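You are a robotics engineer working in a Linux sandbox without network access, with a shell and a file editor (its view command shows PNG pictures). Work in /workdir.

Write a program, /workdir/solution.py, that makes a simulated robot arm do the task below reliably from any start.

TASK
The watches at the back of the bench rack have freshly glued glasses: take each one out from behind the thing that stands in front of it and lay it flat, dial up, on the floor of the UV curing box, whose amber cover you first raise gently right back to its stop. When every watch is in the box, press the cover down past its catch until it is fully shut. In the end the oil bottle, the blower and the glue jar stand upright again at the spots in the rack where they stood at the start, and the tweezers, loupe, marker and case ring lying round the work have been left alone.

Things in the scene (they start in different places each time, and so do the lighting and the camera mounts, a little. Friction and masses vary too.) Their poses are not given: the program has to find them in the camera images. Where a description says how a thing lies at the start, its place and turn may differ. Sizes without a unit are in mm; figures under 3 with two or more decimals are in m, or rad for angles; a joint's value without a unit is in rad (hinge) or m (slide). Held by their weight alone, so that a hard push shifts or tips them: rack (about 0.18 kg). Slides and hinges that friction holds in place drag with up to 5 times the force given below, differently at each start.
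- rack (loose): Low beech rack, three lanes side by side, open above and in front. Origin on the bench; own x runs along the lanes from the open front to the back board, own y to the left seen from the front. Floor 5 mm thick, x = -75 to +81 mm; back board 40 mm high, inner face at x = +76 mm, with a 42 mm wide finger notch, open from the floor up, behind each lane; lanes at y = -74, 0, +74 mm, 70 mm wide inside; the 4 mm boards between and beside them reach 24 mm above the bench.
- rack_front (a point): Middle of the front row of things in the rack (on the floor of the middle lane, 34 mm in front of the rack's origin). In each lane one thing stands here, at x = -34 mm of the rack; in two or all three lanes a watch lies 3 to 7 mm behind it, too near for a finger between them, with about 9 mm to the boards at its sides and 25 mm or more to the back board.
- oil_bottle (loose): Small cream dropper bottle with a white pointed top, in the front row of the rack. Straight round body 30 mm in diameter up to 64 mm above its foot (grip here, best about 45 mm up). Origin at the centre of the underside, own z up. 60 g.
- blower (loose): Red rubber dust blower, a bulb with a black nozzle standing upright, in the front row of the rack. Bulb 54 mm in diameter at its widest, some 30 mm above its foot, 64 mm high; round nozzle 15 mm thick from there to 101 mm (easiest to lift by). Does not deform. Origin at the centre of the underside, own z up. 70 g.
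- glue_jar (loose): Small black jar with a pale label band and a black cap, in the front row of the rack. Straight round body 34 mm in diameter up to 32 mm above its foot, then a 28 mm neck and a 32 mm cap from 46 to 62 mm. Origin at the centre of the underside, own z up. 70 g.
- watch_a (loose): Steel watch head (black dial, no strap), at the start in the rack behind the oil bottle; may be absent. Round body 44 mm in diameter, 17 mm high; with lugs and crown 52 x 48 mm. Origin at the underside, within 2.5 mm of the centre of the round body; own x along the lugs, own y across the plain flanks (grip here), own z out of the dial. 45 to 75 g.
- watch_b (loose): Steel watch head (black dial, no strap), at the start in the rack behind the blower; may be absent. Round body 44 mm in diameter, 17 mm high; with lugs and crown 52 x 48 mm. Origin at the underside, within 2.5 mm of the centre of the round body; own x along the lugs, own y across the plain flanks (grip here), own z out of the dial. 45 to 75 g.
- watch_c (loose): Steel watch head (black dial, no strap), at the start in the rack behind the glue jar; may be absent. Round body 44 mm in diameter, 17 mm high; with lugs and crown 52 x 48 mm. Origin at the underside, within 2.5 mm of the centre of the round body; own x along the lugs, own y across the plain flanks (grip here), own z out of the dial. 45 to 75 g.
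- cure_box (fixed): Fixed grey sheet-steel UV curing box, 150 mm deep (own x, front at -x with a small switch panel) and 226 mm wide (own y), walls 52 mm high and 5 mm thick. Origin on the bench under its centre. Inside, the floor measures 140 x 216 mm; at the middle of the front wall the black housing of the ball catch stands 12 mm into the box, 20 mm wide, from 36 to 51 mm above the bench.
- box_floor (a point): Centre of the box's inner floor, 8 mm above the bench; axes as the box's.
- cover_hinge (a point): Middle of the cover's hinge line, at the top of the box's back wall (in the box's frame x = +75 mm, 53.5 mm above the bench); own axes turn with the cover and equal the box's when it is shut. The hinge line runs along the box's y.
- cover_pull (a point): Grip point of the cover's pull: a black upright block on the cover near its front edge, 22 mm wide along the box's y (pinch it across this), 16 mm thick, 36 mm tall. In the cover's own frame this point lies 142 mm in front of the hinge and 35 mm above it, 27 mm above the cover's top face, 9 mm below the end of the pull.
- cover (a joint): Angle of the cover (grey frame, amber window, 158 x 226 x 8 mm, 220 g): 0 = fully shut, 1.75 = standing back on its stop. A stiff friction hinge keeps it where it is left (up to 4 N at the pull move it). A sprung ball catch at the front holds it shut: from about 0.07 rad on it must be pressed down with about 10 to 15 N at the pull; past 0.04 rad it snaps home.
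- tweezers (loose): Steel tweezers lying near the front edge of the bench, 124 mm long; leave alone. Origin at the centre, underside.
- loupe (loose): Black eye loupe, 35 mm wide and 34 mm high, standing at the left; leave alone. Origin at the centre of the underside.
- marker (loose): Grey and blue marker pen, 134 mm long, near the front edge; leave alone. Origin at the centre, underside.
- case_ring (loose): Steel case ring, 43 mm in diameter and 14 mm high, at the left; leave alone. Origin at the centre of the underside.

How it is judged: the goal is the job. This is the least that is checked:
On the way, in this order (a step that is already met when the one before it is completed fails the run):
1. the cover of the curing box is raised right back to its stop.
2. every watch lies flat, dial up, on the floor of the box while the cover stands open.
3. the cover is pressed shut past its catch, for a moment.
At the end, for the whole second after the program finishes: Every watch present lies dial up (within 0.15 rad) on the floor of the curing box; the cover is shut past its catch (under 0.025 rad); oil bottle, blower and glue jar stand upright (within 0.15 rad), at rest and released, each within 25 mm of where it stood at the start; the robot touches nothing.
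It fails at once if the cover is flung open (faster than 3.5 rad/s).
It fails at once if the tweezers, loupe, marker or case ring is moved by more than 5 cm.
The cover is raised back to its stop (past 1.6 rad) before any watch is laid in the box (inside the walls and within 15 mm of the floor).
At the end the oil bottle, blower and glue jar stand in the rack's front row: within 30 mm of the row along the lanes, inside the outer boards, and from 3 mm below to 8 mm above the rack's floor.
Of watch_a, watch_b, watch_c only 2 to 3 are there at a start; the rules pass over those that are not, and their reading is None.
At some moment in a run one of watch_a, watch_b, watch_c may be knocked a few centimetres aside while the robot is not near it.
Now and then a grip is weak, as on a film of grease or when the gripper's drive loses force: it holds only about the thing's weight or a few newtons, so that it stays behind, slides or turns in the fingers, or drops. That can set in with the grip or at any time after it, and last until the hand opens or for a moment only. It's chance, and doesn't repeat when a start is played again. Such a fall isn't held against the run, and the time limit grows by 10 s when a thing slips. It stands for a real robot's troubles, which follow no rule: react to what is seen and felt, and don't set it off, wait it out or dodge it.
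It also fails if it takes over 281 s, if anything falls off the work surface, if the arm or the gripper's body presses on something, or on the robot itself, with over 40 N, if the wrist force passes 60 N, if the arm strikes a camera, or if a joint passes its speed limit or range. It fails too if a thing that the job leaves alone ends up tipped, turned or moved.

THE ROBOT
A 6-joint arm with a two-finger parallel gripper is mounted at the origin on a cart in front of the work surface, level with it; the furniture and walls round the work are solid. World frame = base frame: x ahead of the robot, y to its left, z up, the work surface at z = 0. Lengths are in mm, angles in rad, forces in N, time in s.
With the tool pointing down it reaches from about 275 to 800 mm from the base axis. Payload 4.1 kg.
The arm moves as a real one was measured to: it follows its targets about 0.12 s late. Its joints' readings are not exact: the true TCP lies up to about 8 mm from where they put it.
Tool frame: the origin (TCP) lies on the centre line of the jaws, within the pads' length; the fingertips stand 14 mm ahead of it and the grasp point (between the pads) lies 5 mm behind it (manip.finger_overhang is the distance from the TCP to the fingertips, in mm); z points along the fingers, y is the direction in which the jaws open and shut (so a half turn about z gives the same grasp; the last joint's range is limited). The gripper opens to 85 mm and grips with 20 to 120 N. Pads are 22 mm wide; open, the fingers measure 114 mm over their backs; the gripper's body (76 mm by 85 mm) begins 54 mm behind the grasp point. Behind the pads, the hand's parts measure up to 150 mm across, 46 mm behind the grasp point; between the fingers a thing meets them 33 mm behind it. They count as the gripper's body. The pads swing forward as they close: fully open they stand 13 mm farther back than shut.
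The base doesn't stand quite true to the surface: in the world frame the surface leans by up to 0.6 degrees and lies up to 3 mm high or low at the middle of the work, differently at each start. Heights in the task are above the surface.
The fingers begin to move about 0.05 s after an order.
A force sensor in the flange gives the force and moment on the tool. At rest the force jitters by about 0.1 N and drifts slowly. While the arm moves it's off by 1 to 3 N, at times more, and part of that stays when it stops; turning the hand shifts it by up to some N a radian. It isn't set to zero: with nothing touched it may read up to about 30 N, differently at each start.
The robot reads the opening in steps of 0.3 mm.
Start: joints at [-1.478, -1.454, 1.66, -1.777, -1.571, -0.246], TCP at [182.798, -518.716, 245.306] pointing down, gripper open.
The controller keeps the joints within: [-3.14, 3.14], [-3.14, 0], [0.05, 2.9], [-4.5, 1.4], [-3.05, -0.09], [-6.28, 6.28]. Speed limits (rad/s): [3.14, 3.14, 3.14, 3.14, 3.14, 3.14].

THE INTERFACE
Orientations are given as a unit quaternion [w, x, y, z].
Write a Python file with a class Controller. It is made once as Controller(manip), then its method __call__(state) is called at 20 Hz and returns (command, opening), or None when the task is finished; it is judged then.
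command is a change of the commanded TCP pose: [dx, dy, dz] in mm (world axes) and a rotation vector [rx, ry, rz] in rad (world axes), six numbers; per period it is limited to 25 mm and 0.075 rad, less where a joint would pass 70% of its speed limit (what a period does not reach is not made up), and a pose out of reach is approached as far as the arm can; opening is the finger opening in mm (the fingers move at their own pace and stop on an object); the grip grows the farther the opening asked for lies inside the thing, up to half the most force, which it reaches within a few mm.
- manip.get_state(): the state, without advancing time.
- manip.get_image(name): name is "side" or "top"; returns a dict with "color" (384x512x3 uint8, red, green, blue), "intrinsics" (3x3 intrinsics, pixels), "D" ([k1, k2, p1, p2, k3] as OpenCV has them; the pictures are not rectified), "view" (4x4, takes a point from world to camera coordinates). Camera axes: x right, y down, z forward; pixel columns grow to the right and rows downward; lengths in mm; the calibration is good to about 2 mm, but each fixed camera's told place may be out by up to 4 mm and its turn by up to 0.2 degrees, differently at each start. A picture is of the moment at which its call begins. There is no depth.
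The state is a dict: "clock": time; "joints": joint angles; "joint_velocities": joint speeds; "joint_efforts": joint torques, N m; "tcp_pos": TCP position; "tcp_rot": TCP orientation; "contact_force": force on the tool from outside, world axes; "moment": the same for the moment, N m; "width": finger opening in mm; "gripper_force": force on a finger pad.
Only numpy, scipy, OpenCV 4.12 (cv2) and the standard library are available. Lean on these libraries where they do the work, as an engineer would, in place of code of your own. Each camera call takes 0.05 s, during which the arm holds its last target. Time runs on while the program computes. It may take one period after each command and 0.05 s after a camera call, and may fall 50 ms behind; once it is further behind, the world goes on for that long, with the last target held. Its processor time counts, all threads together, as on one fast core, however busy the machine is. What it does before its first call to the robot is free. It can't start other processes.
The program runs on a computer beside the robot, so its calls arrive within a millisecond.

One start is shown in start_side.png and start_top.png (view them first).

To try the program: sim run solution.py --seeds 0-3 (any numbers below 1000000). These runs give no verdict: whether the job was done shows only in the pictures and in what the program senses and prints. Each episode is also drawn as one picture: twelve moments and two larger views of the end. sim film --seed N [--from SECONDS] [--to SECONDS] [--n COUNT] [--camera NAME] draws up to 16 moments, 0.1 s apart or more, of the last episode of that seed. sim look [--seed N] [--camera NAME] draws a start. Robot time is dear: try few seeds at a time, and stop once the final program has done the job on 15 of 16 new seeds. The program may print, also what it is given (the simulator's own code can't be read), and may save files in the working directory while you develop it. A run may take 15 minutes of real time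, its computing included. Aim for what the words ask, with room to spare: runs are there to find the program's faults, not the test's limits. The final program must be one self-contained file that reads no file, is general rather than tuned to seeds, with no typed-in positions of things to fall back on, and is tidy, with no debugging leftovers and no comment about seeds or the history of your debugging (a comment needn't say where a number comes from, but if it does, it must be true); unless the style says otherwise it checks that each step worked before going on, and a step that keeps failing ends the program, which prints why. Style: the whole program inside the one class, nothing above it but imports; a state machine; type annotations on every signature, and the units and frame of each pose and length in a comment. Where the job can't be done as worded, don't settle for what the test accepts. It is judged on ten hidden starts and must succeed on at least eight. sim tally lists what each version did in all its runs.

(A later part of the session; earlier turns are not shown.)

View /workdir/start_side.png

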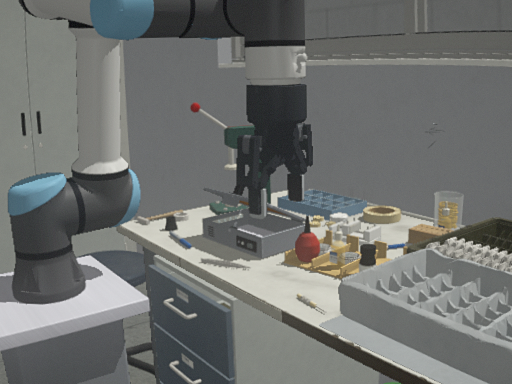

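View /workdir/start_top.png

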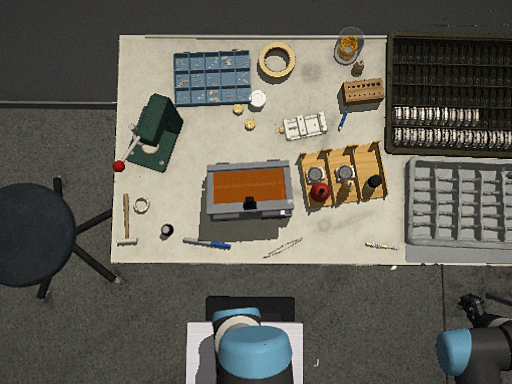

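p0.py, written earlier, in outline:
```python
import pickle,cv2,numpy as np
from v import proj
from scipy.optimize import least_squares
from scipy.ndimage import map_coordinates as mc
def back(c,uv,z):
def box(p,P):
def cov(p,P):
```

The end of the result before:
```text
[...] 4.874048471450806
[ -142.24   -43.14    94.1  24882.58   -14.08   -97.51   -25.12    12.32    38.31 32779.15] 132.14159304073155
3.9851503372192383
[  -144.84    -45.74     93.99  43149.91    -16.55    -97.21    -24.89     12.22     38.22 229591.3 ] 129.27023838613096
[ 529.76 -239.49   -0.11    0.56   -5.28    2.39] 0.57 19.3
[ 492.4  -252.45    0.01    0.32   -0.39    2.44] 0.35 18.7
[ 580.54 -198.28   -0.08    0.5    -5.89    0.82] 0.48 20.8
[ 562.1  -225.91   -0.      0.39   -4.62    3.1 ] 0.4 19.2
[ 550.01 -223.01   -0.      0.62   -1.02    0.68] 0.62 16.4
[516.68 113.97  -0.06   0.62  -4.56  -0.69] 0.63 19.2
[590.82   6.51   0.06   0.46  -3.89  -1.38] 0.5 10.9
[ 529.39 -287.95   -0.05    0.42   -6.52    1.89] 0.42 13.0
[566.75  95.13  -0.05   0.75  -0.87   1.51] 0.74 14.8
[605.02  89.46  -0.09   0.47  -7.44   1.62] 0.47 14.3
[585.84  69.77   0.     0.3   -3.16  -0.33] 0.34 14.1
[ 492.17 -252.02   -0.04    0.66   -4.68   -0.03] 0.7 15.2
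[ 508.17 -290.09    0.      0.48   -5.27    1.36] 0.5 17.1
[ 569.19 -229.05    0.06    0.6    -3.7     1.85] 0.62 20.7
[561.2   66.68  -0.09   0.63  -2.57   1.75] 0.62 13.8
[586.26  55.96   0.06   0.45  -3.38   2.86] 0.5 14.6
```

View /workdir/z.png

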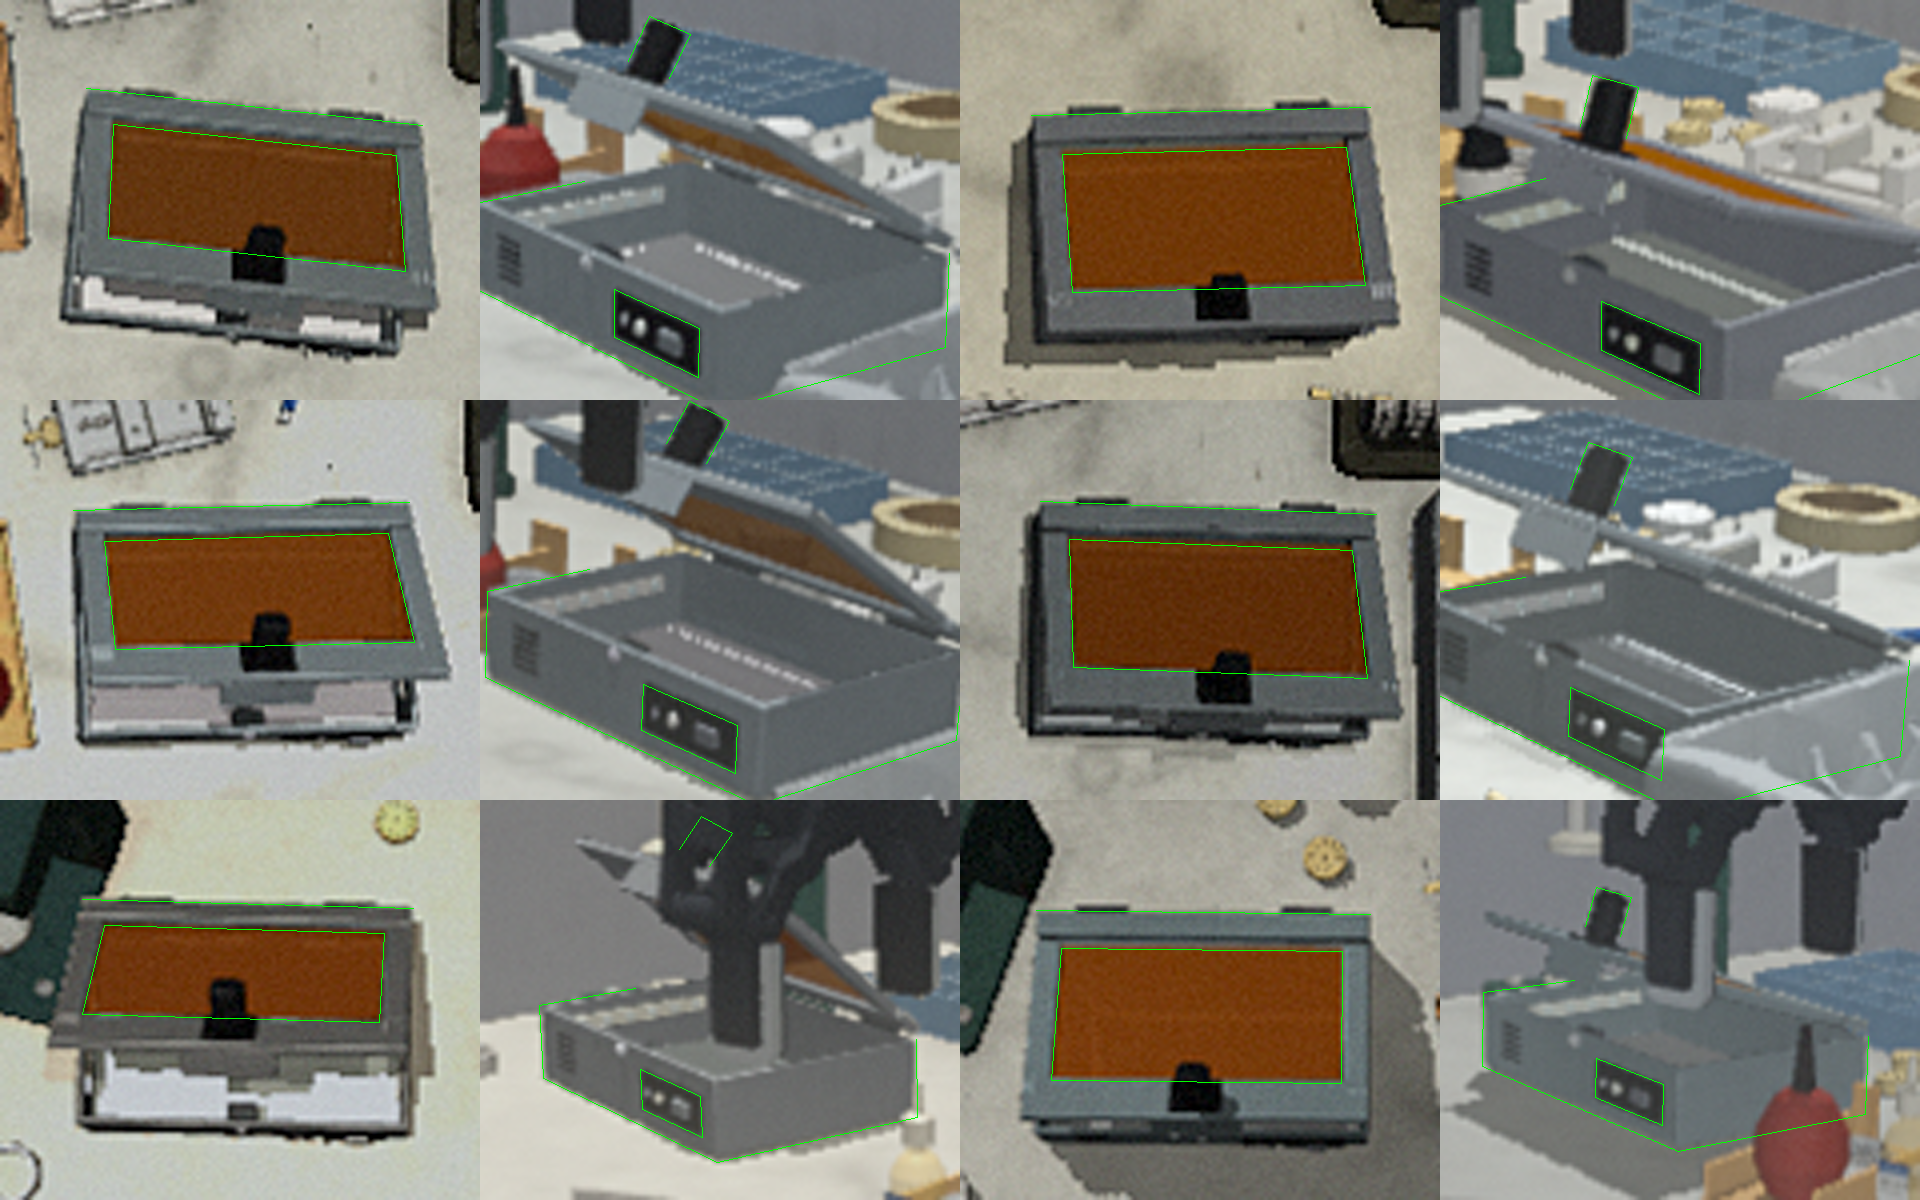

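```bash
cd /workdir; cat > p2.py <<'E'
from p0 import *
def ortho(c,pose,hx,hy,z,step=1.):
    X,Y=np.meshgrid(np.arange(hx,-hx-.01,-step),np.arange(hy,-hy-.01,-step),indexing='ij')
    P=box(pose,np.stack([X,Y,X*0+z],-1)); uv=proj(c,P).reshape(*X.shape,2).astype(np.float32)
    return cv2.remap(c['color'],uv[...,0],uv[...,1],cv2.INTER_CUBIC)
def rack(c):
    im=cv2.GaussianBlur(c['color'].astype(np.float32),(0,0),.7);r,g,b=im.transpose(2,0,1)
    m=((r-b>0.3*r)&(g>0.62*r)&(r>110)).astype(np.uint8)
    m=cv2.morphologyEx(m,cv2.MORPH_CLOSE,np.ones((3,3)))
    n,l,st,ce=cv2.connectedComponentsWithStats(m);i=1+np.argmax(st[1:,4])
    v,u=np.nonzero(l==i);P=back(c,np.c_[u,v],10)[:,:2].astype(np.float32)
    (x,y),(w,h),a=cv2.minAreaRect(P);a=(np.radians(a)+np.pi/4)%(np.pi/2)-np.pi/4
    return np.array([x,y,a]),(w,h),sorted(st[1:,4])[::-1][:3]
if __name__=='__main__':
  t=[]
  for d in DS:
    p,s,a=rack(d['top']);print(p,np.array(s),np.array(a));t.append(ortho(d['top'],p,90,120,10,.5))
  cv2.imwrite('z.png',np.vstack([np.hstack(t[i:i+4]) for i in(0,4,8,12)])[...,::-1])
  t=[]
  for k in (5,8,9,14):
    d=DS[k];p=rack(d['top'])[0];u=proj(d['side'],box(p,[-34,0,50]))[0].astype(int)
    t.append(cv2.resize(d['side']['color'][u[1]-40:u[1]+35,u[0]-55:u[0]+55],None,fx=8,fy=8,interpolation=cv2.INTER_CUBIC))
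    for y in(-74,0,74):
      for z in range(5,126,20):
        q=((proj(d['side'],box(p,[-37,y,z]))[0]-u+[55,40]+.5)*8).astype(int);cv2.circle(t[-1],q,2,(0,255,0),-1)
  cv2.imwrite('z1.png',np.vstack([np.hstack(t[:2]),np.hstack(t[2:])])[...,::-1])
E
python3 p2.py
```

View /workdir/z.png

View /workdir/z1.png

```text
[575.29  25.01   0.09] [163.7 228.9] [3139  680  499]
[528.98  42.74   0.27] [164.04 230.09] [3618  733  547]
[537.26  63.93  -0.  ] [229.73 162.87] [2549  711  502]
[525.97  45.54  -0.02] [227.64 161.89] [3260  685  473]
[532.33  38.71   0.1 ] [160.8  226.83] [3514  737  224]
[ 561.17 -161.75    0.26] [161.24 229.14] [3331  719  375]
[ 528.53 -269.53   -0.08] [229.17 161.49] [3053  674  106]
[515.83  15.32   0.16] [162.53 227.9 ] [3360  626  473]
[ 515.98 -290.52    0.18] [161.43 232.67] [3501  755  510]
[ 554.99 -218.09    0.08] [163.46 229.13] [3007  729  319]
[ 556.21 -220.15    0.27] [162.73 232.21] [3004  675  478]
[562.03   2.44  -0.2 ] [229.35 163.25] [3262  720  510]
[511.58 -20.96   0.04] [160.88 227.4 ] [3187  695  433]
[557.06  51.07   0.2 ] [163.19 228.06] [3601  724  454]
[ 589.13 -224.16    0.01] [166.5  232.84] [3078  746  527]
[ 554.17 -222.04   -0.17] [227.5  162.73] [3480  752  215]
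```

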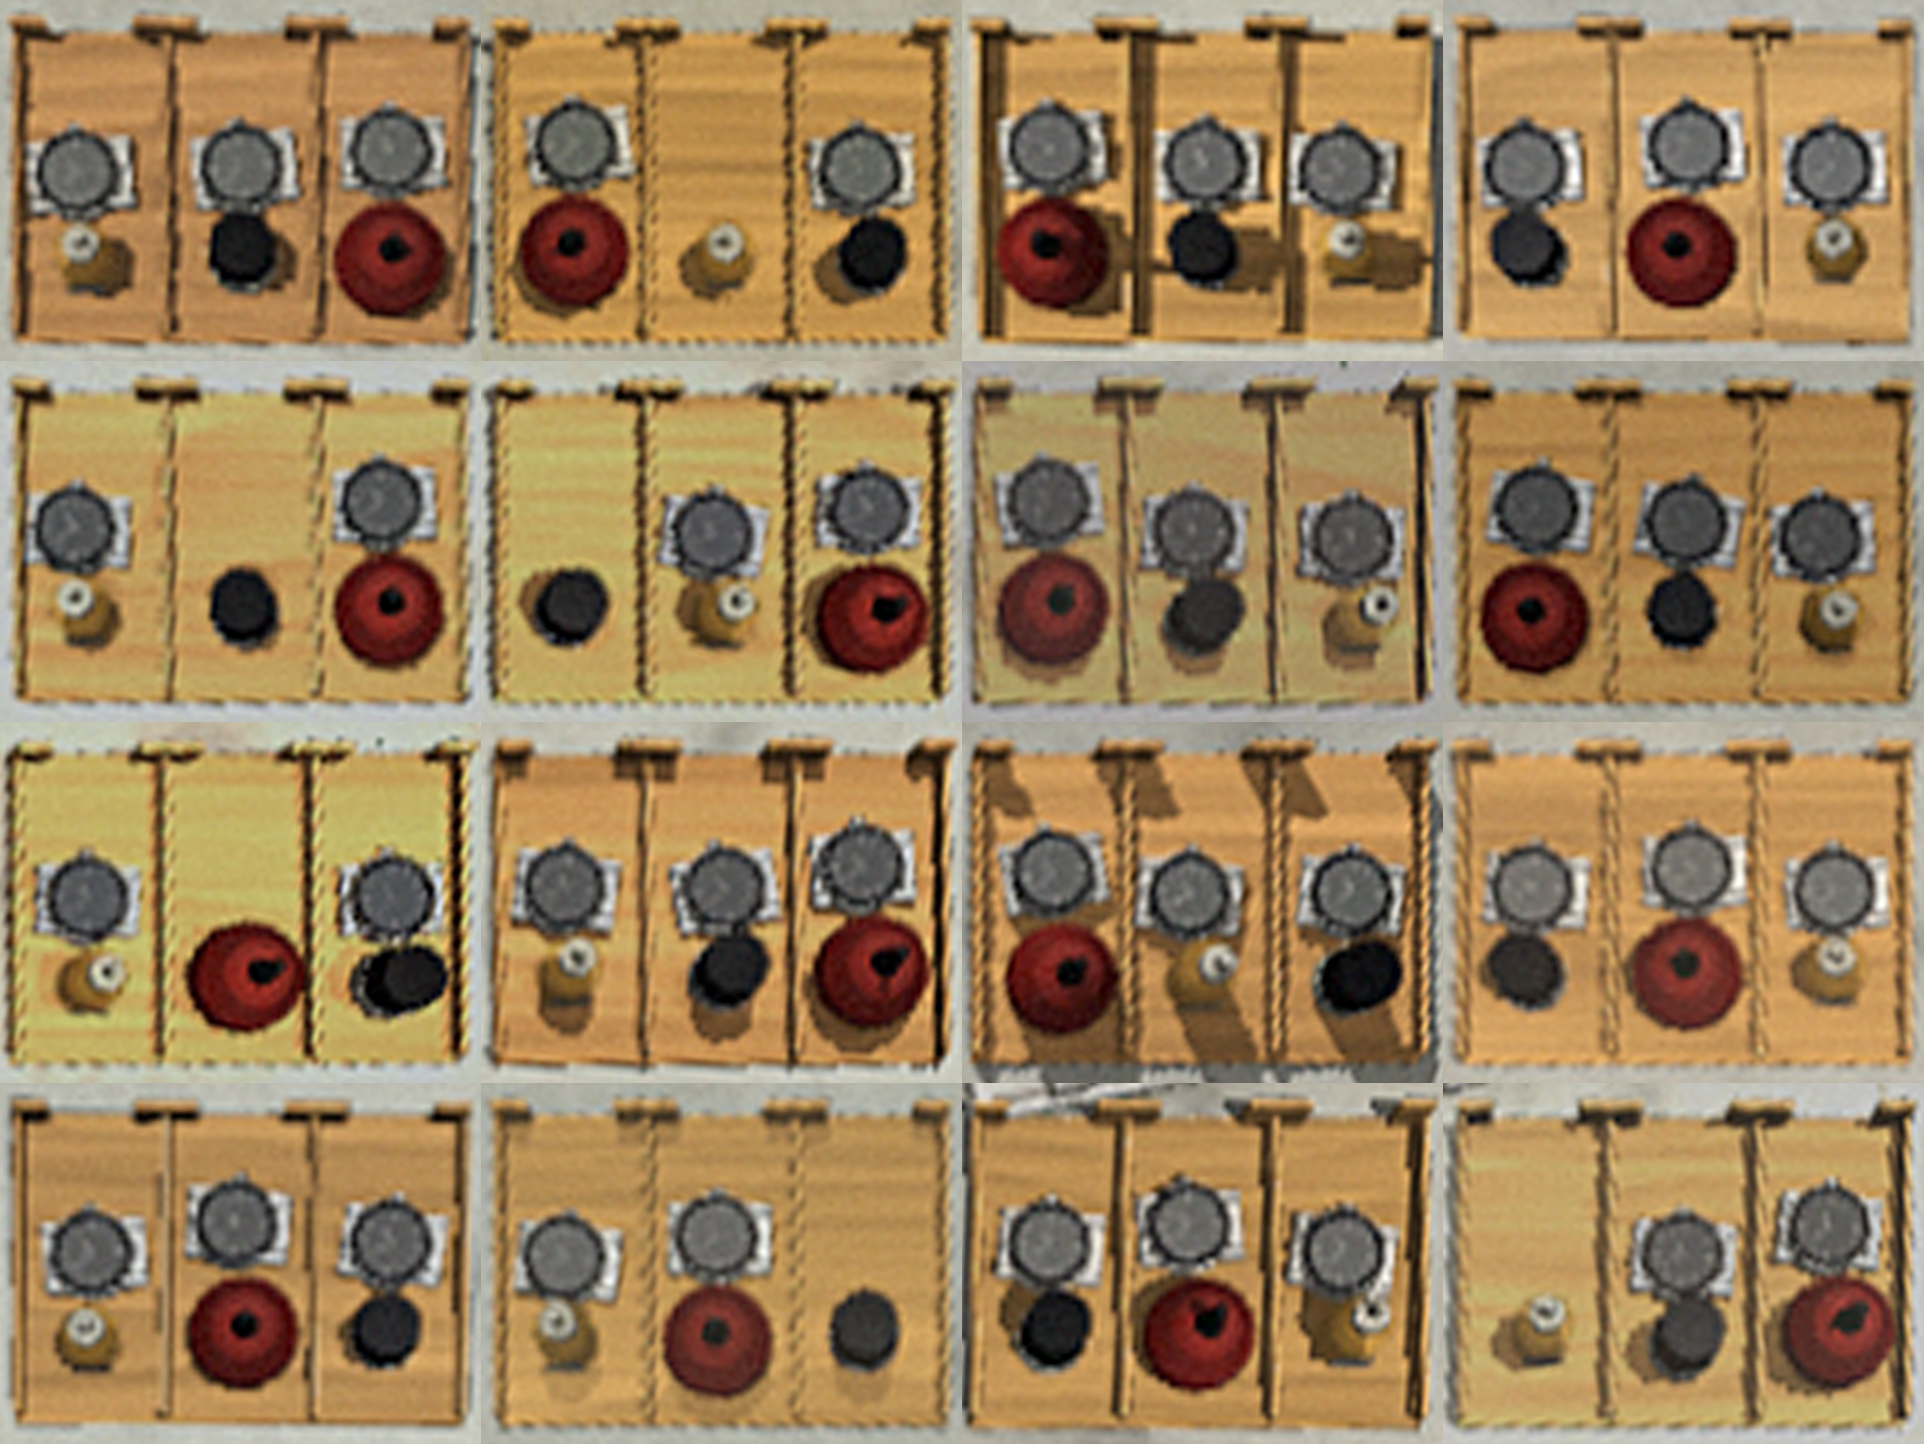

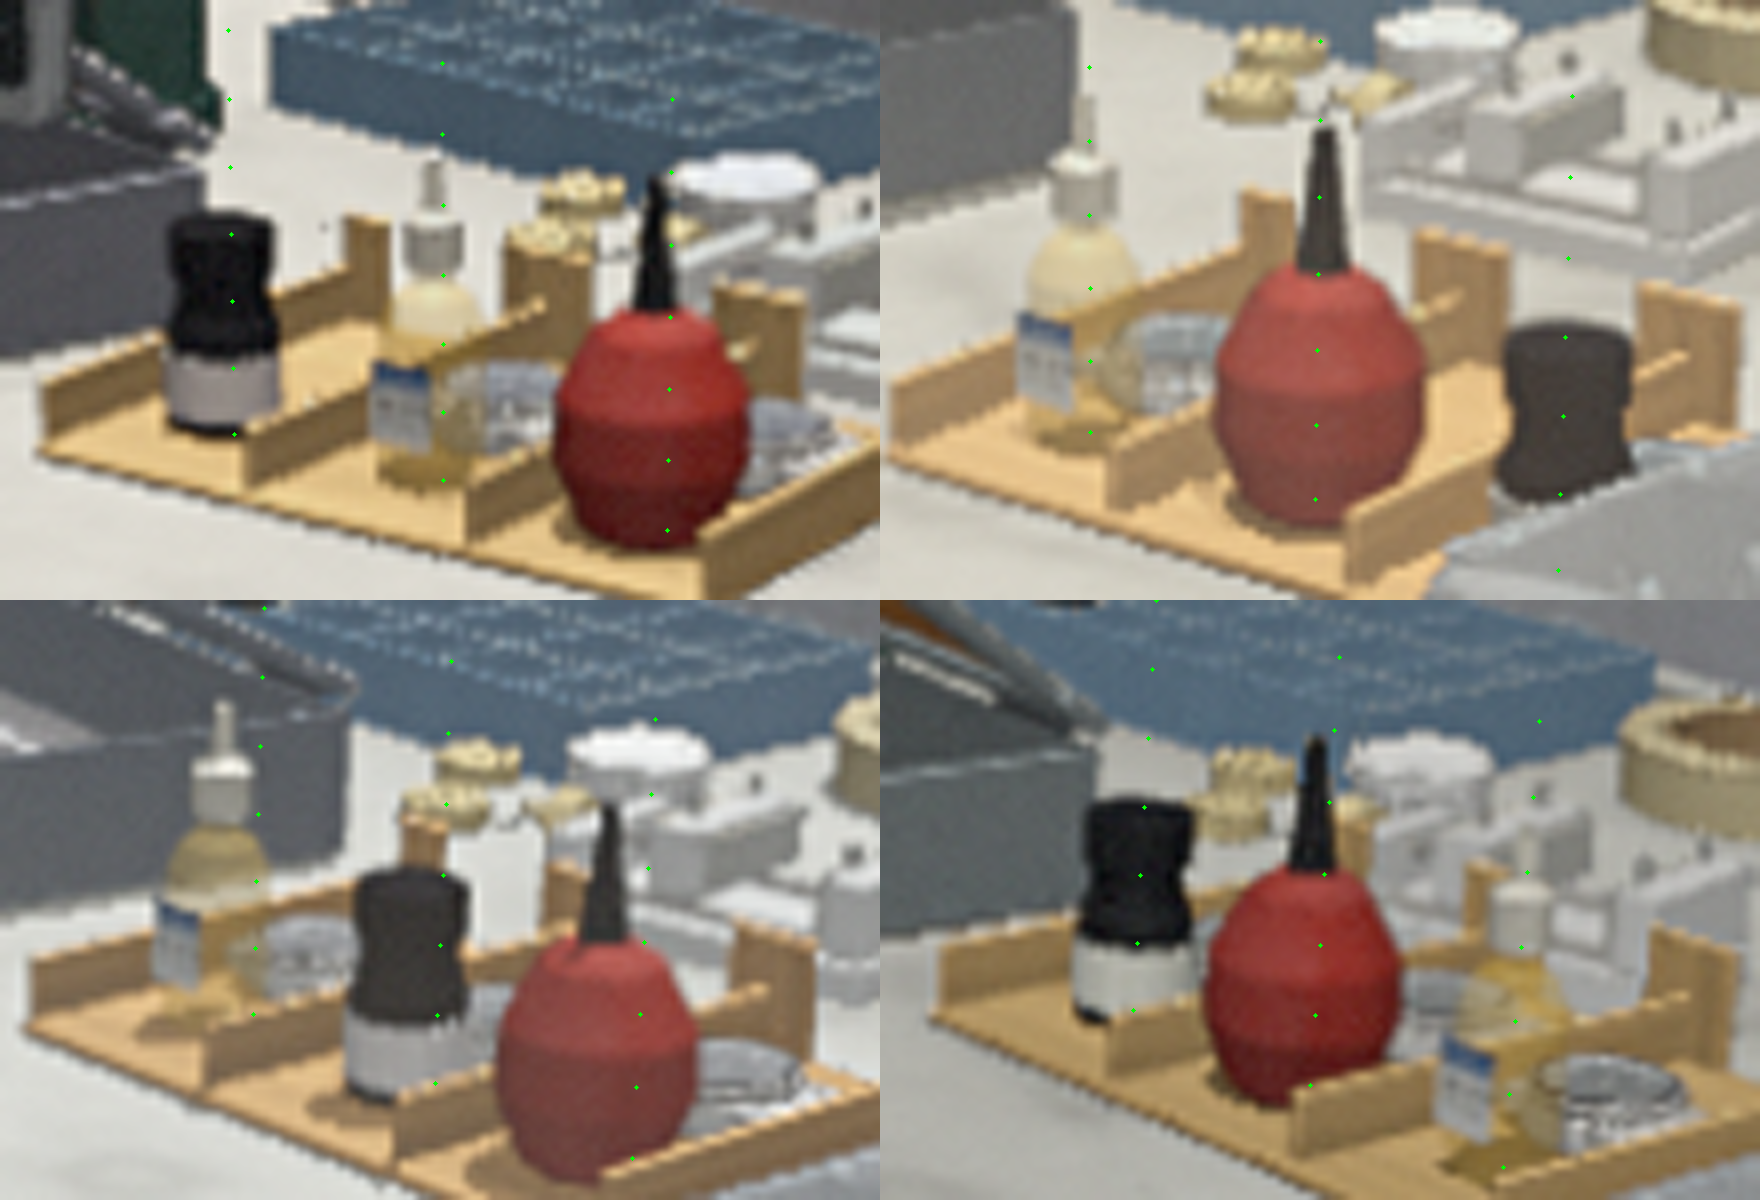

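```bash
cd /workdir; cat > p3.py <<'E'
from p2 import *
def ring(im,a,b):
    n=int(b+1);r=np.hypot(*np.mgrid[-n:n+1,-n:n+1]);k=np.clip(np.minimum(r-a,b-r)+.5,0,1) if a>0 else np.clip(b-r+.5,0,1)
    return cv2.filter2D(im,-1,(k/k.sum()).astype(np.float32))
H=dict(oil=78,blower=32,jar=47,watch=15)
def score(kind,im,white):
    r,g,b=(im.astype(np.float32)/white).transpose(2,0,1)
    if kind=='blower':
        m=np.clip(((r-g)-1.5*np.abs(g-b))/(r+.05)*4,0,1); return ring(m,16,26)-ring(m,28,33)
    if kind=='jar':
        m=np.clip((.55-r)/.2,0,1)*np.clip(1.5-(r-b)*8,0,1); return ring(m,0,16)-ring(m,19,23)
    if kind=='oil':
        m=np.clip((b/(r+.05)-.5)/.35,0,1)*np.clip((b-.35)/.3,0,1); return ring(m,3,8)-ring(m,10,14)
    grey=np.clip(1.5-8*np.abs(r-b),0,1)
    return (np.minimum(ring(g,9,15),ring(g,23,27))-ring(g,17,20))*ring(grey,0,20)**2
def find(c,kind,xy,rad,z,white):
    h=rad+36;s=score(kind,ortho(c,[*xy,0],h,h,z+H[kind]),white)[36:-36,36:-36]
    i=np.unravel_index(s.argmax(),s.shape);return np.array(xy)+rad-np.array(i),s.max()
if __name__=='__main__':
  import itertools
  T=[]
  for d in DS:
    c=d['top'];c['color']=((c['color'].astype(int)+d['top2']['color'])//2).astype(np.uint8);p=rack(c)[0];p[:2]=box(p,[-5,0,0])[:2]
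    o=ortho(c,[540,-80,0],210,340,0);white=np.median(o[140:200].reshape(-1,3),0).astype(np.float32)
    loc=lambda q:(box([0,0,-p[2]],np.r_[q-p[:2],0])[:2]).round(1)
    ks=('oil','blower','jar');S={(k,l):find(c,k,box(p,[-34,l,0])[:2],12,5,white) for k in ks for l in(-74,0,74)}
    b=max(itertools.permutations((-74,0,74)),key=lambda b:sum(S[k,l][1] for k,l in zip(ks,b)))
    print(white,*[f"{k} {loc(S[k,l][0])-[0,l]} {S[k,l][1]:.2f}/{max(S[k,j][1] for j in b if j!=l):.2f}" for k,l in zip(ks,b)],end=' W ')
    s=score('watch',ortho(c,[540,-80,0],210,340,20),white)
    for j in range(5):
        i=np.unravel_index(s.argmax(),s.shape);print(loc(np.array([750,260])-i).round(),f'{s.max():.2f}',end=' ');cv2.circle(s,i[::-1],30,-1,-1)
    print()
    g=o.astype(np.float32)/white
    dev=np.abs(g-cv2.medianBlur(o,15)/white).mean(2)
    m=(cv2.GaussianBlur(dev,(0,0),1.5)>.035)
    o=o.copy();o[m]=(255,0,255)
    for l in b: cv2.circle(o,(np.array([750,260])-box(p,[-105,l,0])[:2])[::-1].astype(int),17,(0,160,0),2)
    T.append(o[170:,40:])
  cv2.imwrite('z.png',np.vstack([np.hstack(T[i:i+3]) for i in(0,3,6,9,12)])[...,::-1])
E
python3 p3.py
```

View /workdir/z.png

```text
[112. 108.  95.] oil [-39.    0.5] 0.87/0.10 blower [-38.    0.4] 0.97/0.01 jar [-36.2  -1.8] 0.98/0.13 W [ 8. 81.] 0.16 [10. -0.] 0.15 [ 18. -75.] 0.14 [ 120. -453.] 0.12 [-120.  225.] 0.09 
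[176. 161. 139.] oil [-34.8  -2.9] 0.98/0.03 blower [-33.6  -2.2] 0.99/0.00 jar [-37.8   1.1] 0.95/0.15 W [21. 72.] 0.21 [-24. 215.] 0.21 [  9. -68.] 0.16 [  80. -490.] 0.11 [  96. -298.] 0.09 
[104. 107.  83.] oil [-35.   0.] 0.90/0.13 blower [-35.  -2.] 0.91/0.06 jar [-35.  -3.] 0.96/0.14 W [ 131. -472.] 0.13 [ 189. -475.] 0.06 [-55. 179.] 0.05 [-24.   9.] 0.04 [179. 142.] 0.02 
[171. 146.  96.] oil [-35.  -2.] 0.69/0.43 blower [-34.  -0.] 0.93/0.02 jar [-35.  -1.] 0.86/0.16 W [ 129. -456.] 0.07 [-121.  212.] 0.03 [ 164. -456.] 0.02 [ 221. -456.] 0.02 [191. -57.] 0.01 
[173. 147.  94.] oil [-32.8   1.9] 0.60/0.10 blower [-32.   -0.2] 0.96/0.03 jar [-33.3  -3.1] 0.98/0.15 W [ 59. -38.] 0.12 [60. 89.] 0.10 [60. 51.] 0.10 [61. 19.] 0.06 [  80. -457.] 0.06 
[179. 158.  99.] oil [-35.2   3.4] 0.61/0.37 blower [-37.3   3. ] 0.87/0.06 jar [-33.7   5.1] 0.97/0.19 W [58. 97.] 0.11 [60. 58.] 0.09 [58. 25.] 0.08 [ 60. -16.] 0.08 [-8. 98.] 0.06 
[150. 130.  95.] oil [-37.   -0.3] 0.37/0.27 blower [-31.2   2.2] 0.64/0.03 jar [-37.4   4.7] 0.86/0.19 W [-47. -17.] 0.04 [ 129. -134.] 0.04 [-60.  57.] 0.04 [-60.  23.] 0.03 [-60.  96.] 0.03 
[161. 130.  87.] oil [-37.9   0.7] 0.76/0.10 blower [-36.1  -0.7] 0.99/0.01 jar [-35.    0.2] 0.93/0.16 W [  76. -442.] 0.06 [ 123. -453.] 0.04 [ 159. -458.] 0.02 [223. 158.] 0.02 [211. 214.] 0.01 
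[186. 161.  97.] oil [-36.9   6.6] 0.54/0.42 blower [-34.5   3.1] 0.85/0.05 jar [-37.6   2.7] 0.70/0.20 W [ 60. -88.] 0.15 [ 59. 100.] 0.15 [59. 59.] 0.13 [ 59. -14.] 0.12 [ 60. -48.] 0.11 
[120. 113.  95.] oil [-32.6   4.9] 0.89/0.10 blower [-32.7   3.9] 0.93/0.02 jar [-34.8   2.1] 0.89/0.18 W [ 102. -199.] 0.14 [ 150. -204.] 0.07 [180. 195.] 0.07 [ 184. -208.] 0.05 [193. 410.] 0.04 
[121.  97.  81.] oil [-34.4   6.3] 0.84/0.20 blower [-35.9   0.5] 1.00/0.00 jar [-37.8   5.2] 0.82/0.16 W [  29. -202.] 0.10 [ 124. -232.] 0.06 [  57. -216.] 0.04 [  92. -224.] 0.02 [254. 371.] 0.02 
[182. 157. 137.] oil [-32.4  -2.7] 0.83/0.04 blower [-33.4  -2.9] 0.98/0.00 jar [-34.   0.] 0.92/0.16 W [ 190. -381.] 0.12 [20. -5.] 0.08 [11. 74.] 0.08 [ 160. -386.] 0.08 [ 239. -371.] 0.07 
[180. 158. 142.] oil [-36.    0.1] 0.96/0.04 blower [-33.  -1.] 0.99/0.00 jar [-34.8   4. ] 0.94/0.14 W [ 139. -393.] 0.11 [24.  2.] 0.09 [ 14. -74.] 0.08 [ 9. 74.] 0.08 [ 170. -395.] 0.06 
[150.5 126.   85. ] oil [-37.1  -0.4] 0.46/0.46 blower [-37.9   0.8] 0.84/0.01 jar [-35.4   3.3] 0.92/0.16 W [  -5. -468.] 0.02 [145. -92.] 0.01 [  57. -483.] 0.01 [  93. -492.] 0.01 [181. -64.] 0.00 
[102.  84.  69.] oil [-35.   3.] 0.63/0.21 blower [-36.   4.] 0.98/0.00 jar [-36.   2.] 0.95/0.17 W [  53. -183.] 0.13 [ 103. -186.] 0.12 [ 142. -186.] 0.11 [-166.  455.] 0.01 [-24. 100.] 0.01 
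[141. 128. 100.] oil [-33.7  -2. ] 0.64/0.47 blower [-31.9  -0.6] 0.91/0.01 jar [-40.6   2.9] 0.43/0.18 W [ 214. -153.] 0.09 [ 167. -162.] 0.09 [ 119. -166.] 0.05 [156. 276.] 0.04 [ 78. 448.] 0.01
```

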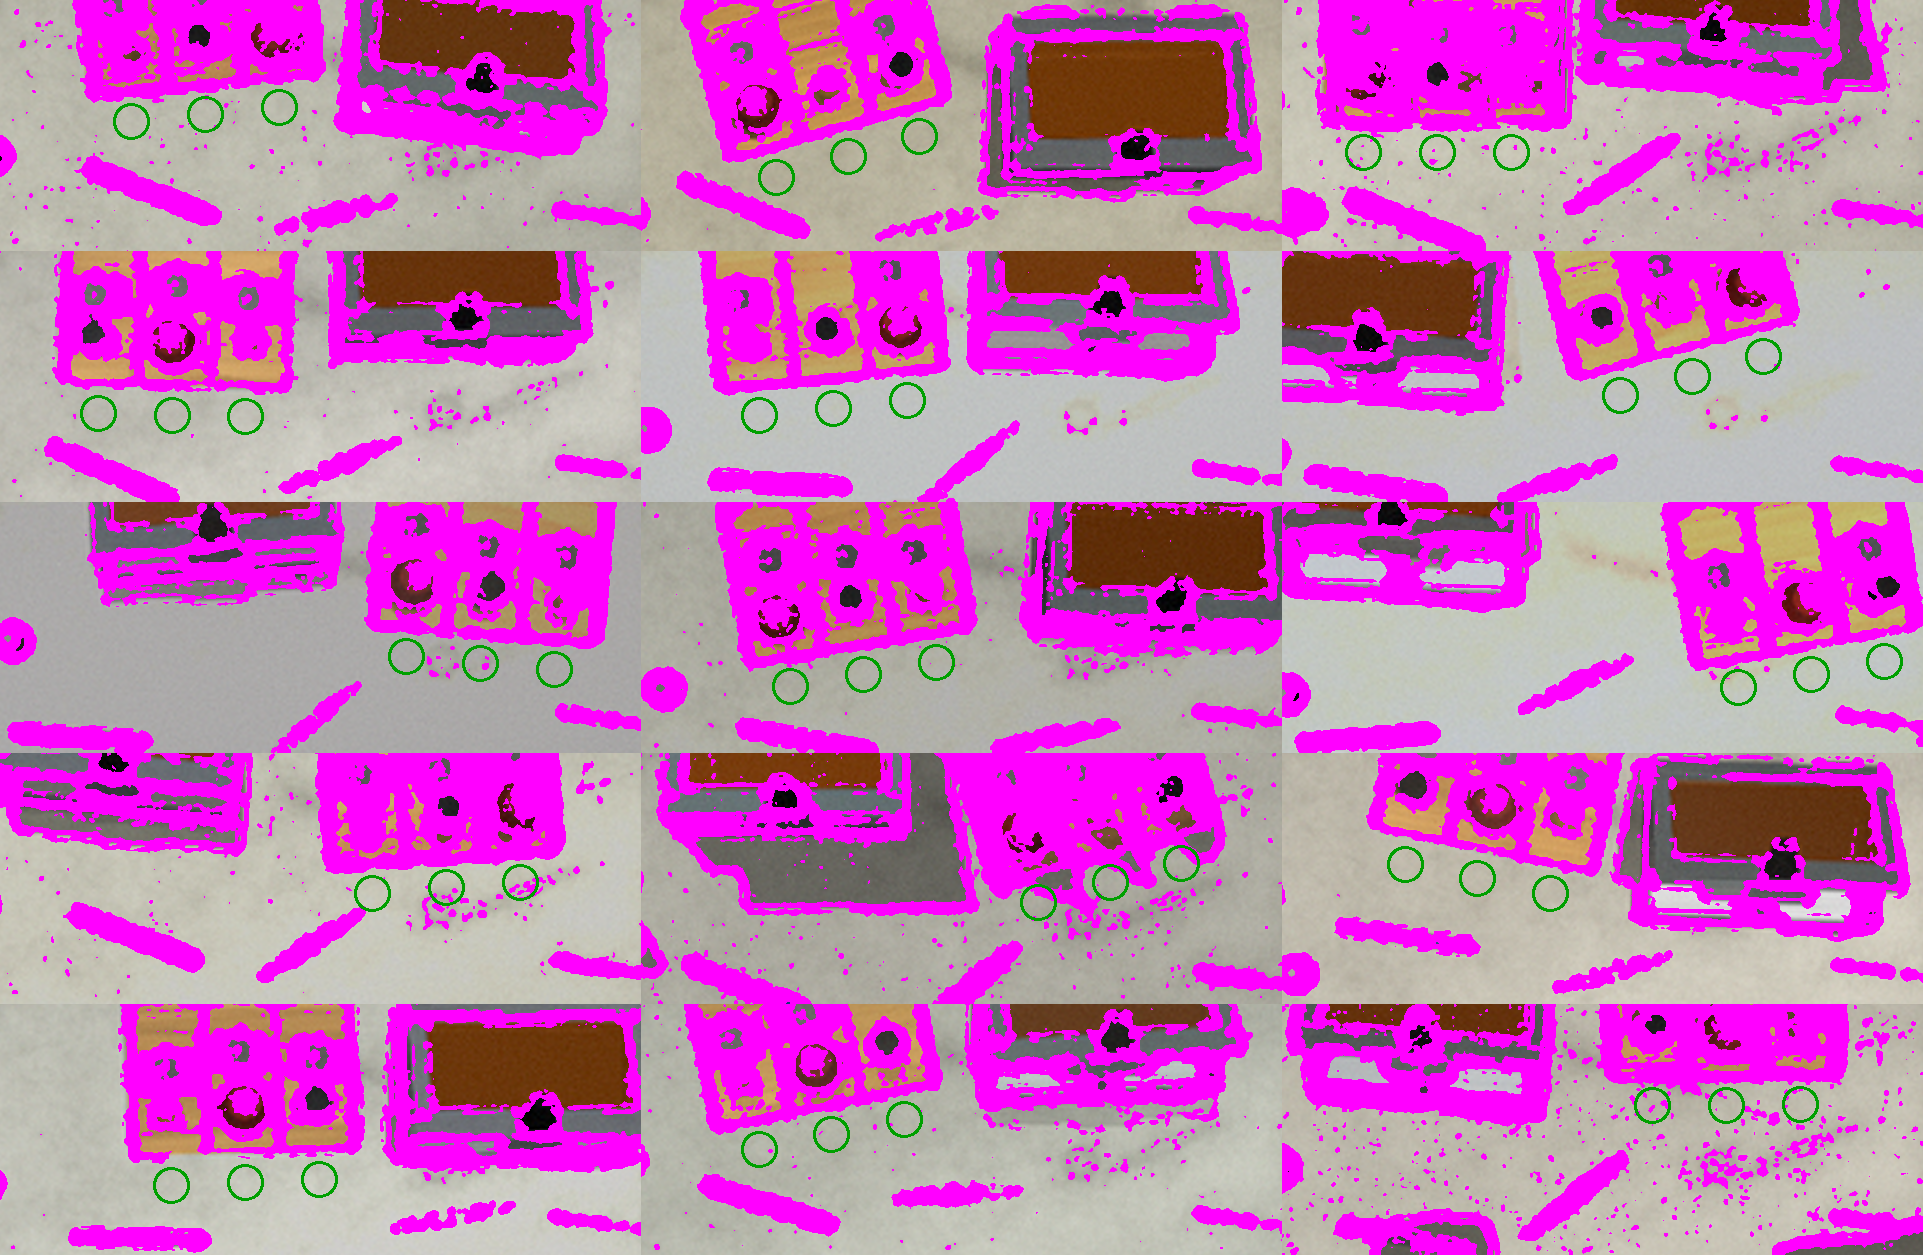

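```bash
cd /workdir; sed -i 's/o\[140:200\]/o[320:400,100:]/' p3.py; python3 p3.py; cat > p4.py <<'E'
from p0 import *
from scipy.spatial.transform import Rotation as R
log,ims=pickle.load(open('ex/e0.pkl','rb'));T=[]
for n in('t1','t2'):
    im,st=ims[n];c=im['top'];r=R.from_quat(st['tcp_rot'],scalar_first=True)
    Z,Y=np.meshgrid(np.arange(50,-110,-.2),np.arange(-90,90,.2),indexing='ij')
    uv=proj(c,r.apply(np.stack([Y*0,Y,Z],-1).reshape(-1,3))+st['tcp_pos']).reshape(*Y.shape,2).astype(np.float32)
    o=cv2.remap(c['color'],uv[...,0],uv[...,1],cv2.INTER_CUBIC)
    for i in range(0,900,50):
        o[::4,i]=(255,0,0);cv2.putText(o,str(i//5-90),(i,12),0,.4,(0,0,255))
        if i<800:o[i,::4]=(255,0,0);cv2.putText(o,str(50-i//5),(0,i),0,.4,(0,0,255))
    T.append(o)
cv2.imwrite('z.png',np.hstack(T)[...,::-1])
E
python3 p4.py
```

View /workdir/z.png

```text
[184. 183. 170.] oil [-38.    0.4] 0.91/0.05 blower [-38.    0.4] 0.97/0.01 jar [-37.2  -1.7] 0.88/0.15 W [ 8. 81.] 0.29 [10. -0.] 0.28 [ 18. -75.] 0.26 [-114. -152.] 0.22 [-120.  225.] 0.19 
[180. 175. 154.] oil [-34.8  -2.9] 0.96/0.02 blower [-33.6  -2.2] 0.99/0.01 jar [-37.8   1.1] 0.95/0.14 W [21. 72.] 0.32 [  9. -68.] 0.30 [-24. 215.] 0.28 [  96. -298.] 0.15 [ 104. -227.] 0.11 
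[189. 186. 171.] oil [-35.   0.] 0.84/0.01 blower [-35.  -2.] 0.98/0.01 jar [-36.  -4.] 0.91/0.17 W [-55. 179.] 0.46 [12. -2.] 0.29 [  9. -69.] 0.28 [20. 75.] 0.25 [ 173. -288.] 0.13 
[196. 194. 185.] oil [-33.  -2.] 0.95/0.11 blower [-35.  -0.] 0.99/0.00 jar [-35.  -1.] 0.85/0.14 W [ 11. -74.] 0.32 [20. -3.] 0.29 [10. 78.] 0.29 [-114.  212.] 0.20 [ 186. -270.] 0.15 
[190. 193. 192.] oil [-31.8   1.8] 0.90/0.01 blower [-31.9   0.8] 0.98/0.01 jar [-34.3  -3. ] 0.97/0.13 W [ 23. -70.] 0.20 [ -61. -162.] 0.20 [10. 82.] 0.19 [ -82. -351.] 0.17 [ -76. -287.] 0.16 
[190. 192. 192.] oil [-35.4   2.5] 0.77/0.01 blower [-37.1   3.9] 0.98/0.02 jar [-33.7   5.1] 0.98/0.17 W [  2. 393.] 0.21 [-21. 328.] 0.19 [-59. 212.] 0.18 [ 19. -71.] 0.17 [6. 6.] 0.16 
[170. 169. 168.] oil [-37.   -0.3] 0.86/0.20 blower [-32.3   3.2] 0.98/0.02 jar [-38.5   5.6] 0.84/0.16 W [  5. -73.] 0.17 [8. 6.] 0.17 [23. 78.] 0.15 [142. 150.] 0.14 [-38. 361.] 0.12 
[175. 174. 164.] oil [-38.1  -0.3] 0.92/0.02 blower [-36.1  -0.7] 0.99/0.01 jar [-36.    0.3] 0.93/0.14 W [13. -2.] 0.19 [19. 72.] 0.19 [  5. -68.] 0.18 [ 153. -267.] 0.13 [ -79. -195.] 0.13 
[194. 199. 192.] oil [-36.3   4.5] 0.83/0.06 blower [-34.5   3.1] 0.93/0.05 jar [-37.8   1.7] 0.72/0.17 W [ 45. 552.] 0.41 [  6. -74.] 0.22 [ 79. 477.] 0.21 [ 37. 292.] 0.18 [ 6. 78.] 0.17 
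[199. 198. 185.] oil [-32.6   4.9] 0.92/0.04 blower [-32.7   3.9] 0.94/0.02 jar [-35.8   3.1] 0.80/0.20 W [ 21. -68.] 0.19 [11. 80.] 0.18 [10. -0.] 0.17 [-84. 476.] 0.16 [137.  78.] 0.14 
[171. 169. 158.] oil [-34.4   6.3] 0.86/0.19 blower [-35.9   0.5] 0.99/0.02 jar [-37.8   5.2] 0.74/0.16 W [  8. -72.] 0.33 [7. 8.] 0.32 [18. 76.] 0.31 [ 24. 474.] 0.20 [138. -41.] 0.14 
[197. 192. 178.] oil [-32.4  -2.7] 0.90/0.02 blower [-33.2  -3.9] 0.98/0.03 jar [-35.   -0.2] 0.90/0.15 W [  9. -75.] 0.28 [20. -5.] 0.27 [10. 74.] 0.26 [ 186. -193.] 0.13 [-167.  205.] 0.13 
[199. 199. 188.] oil [-36.   -0.9] 0.95/0.01 blower [-33.  -1.] 1.00/0.01 jar [-34.8   4. ] 0.94/0.13 W [24.  2.] 0.22 [ 14. -74.] 0.21 [ 8. 74.] 0.21 [ -73. -172.] 0.16 [ -80. -297.] 0.16 
[188. 189. 177.] oil [-34.8   1.2] 0.93/0.01 blower [-37.9   0.8] 0.98/0.02 jar [-35.4   3.3] 0.98/0.15 W [ 6. 78.] 0.24 [17.  3.] 0.23 [  93. -300.] 0.15 [ -93. -173.] 0.13 [-119. -364.] 0.13 
[192. 188. 174.] oil [-33.   2.] 0.71/0.25 blower [-36.   4.] 0.97/0.00 jar [-36.   3.] 0.86/0.19 W [  9. -69.] 0.32 [22.  7.] 0.30 [13. 77.] 0.29 [-90. 468.] 0.16 [116.   2.] 0.14 
[195. 196. 192.] oil [-32.5  -2.8] 0.87/0.30 blower [-33.    0.2] 0.96/0.03 jar [-40.6   2.9] 0.76/0.18 W [ 21. -71.] 0.16 [7. 1.] 0.16 [-100.  353.] 0.15 [-57. 177.] 0.13 [108. 113.] 0.13
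```

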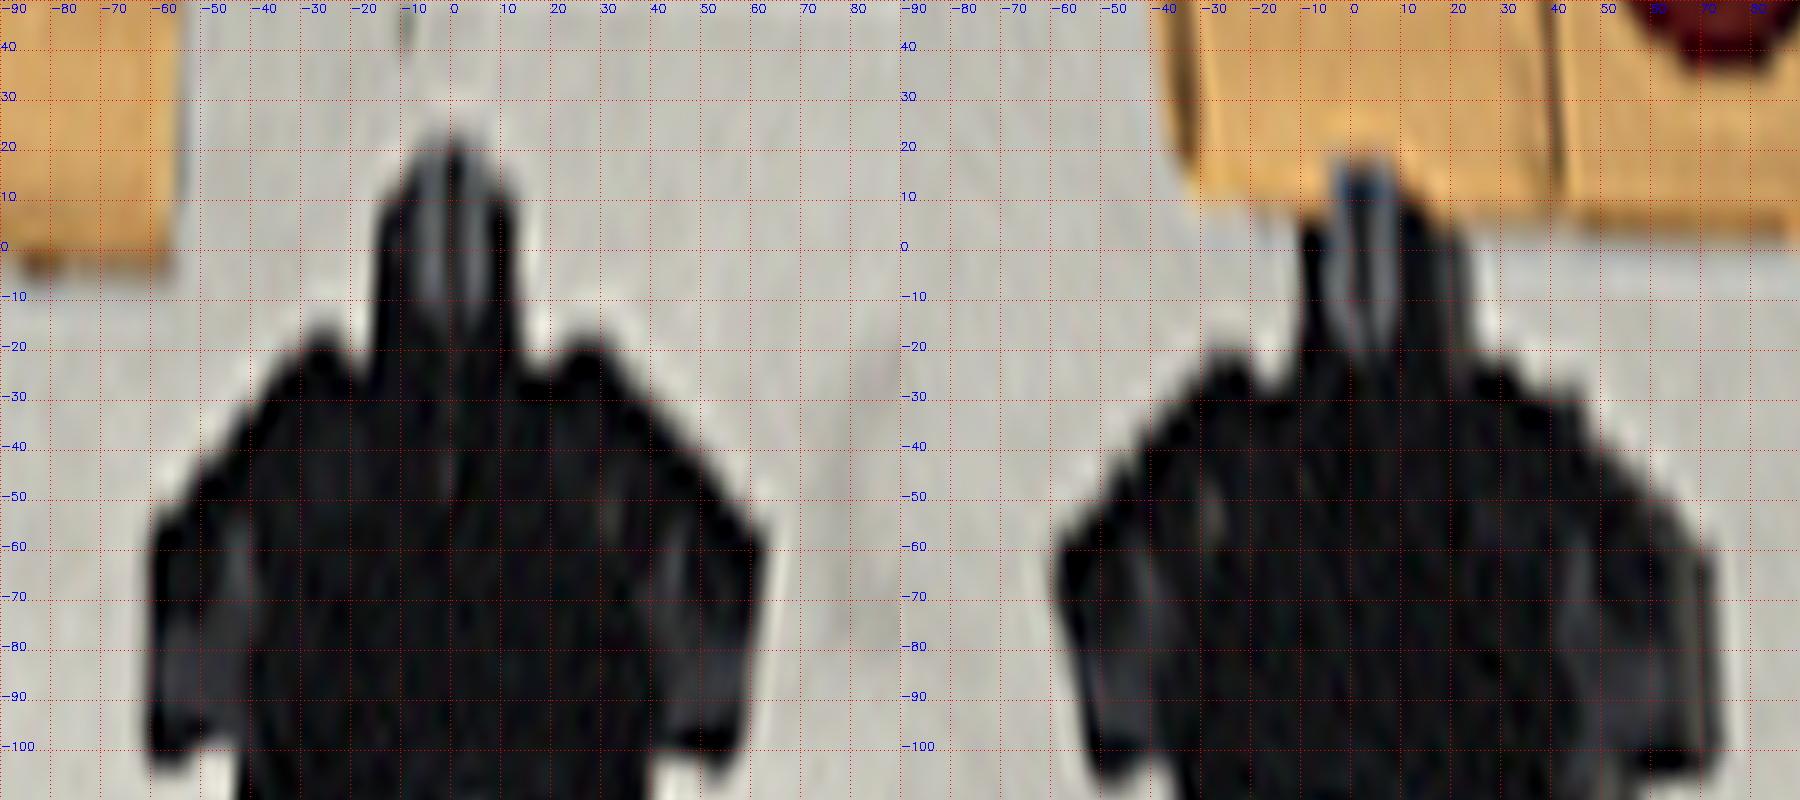

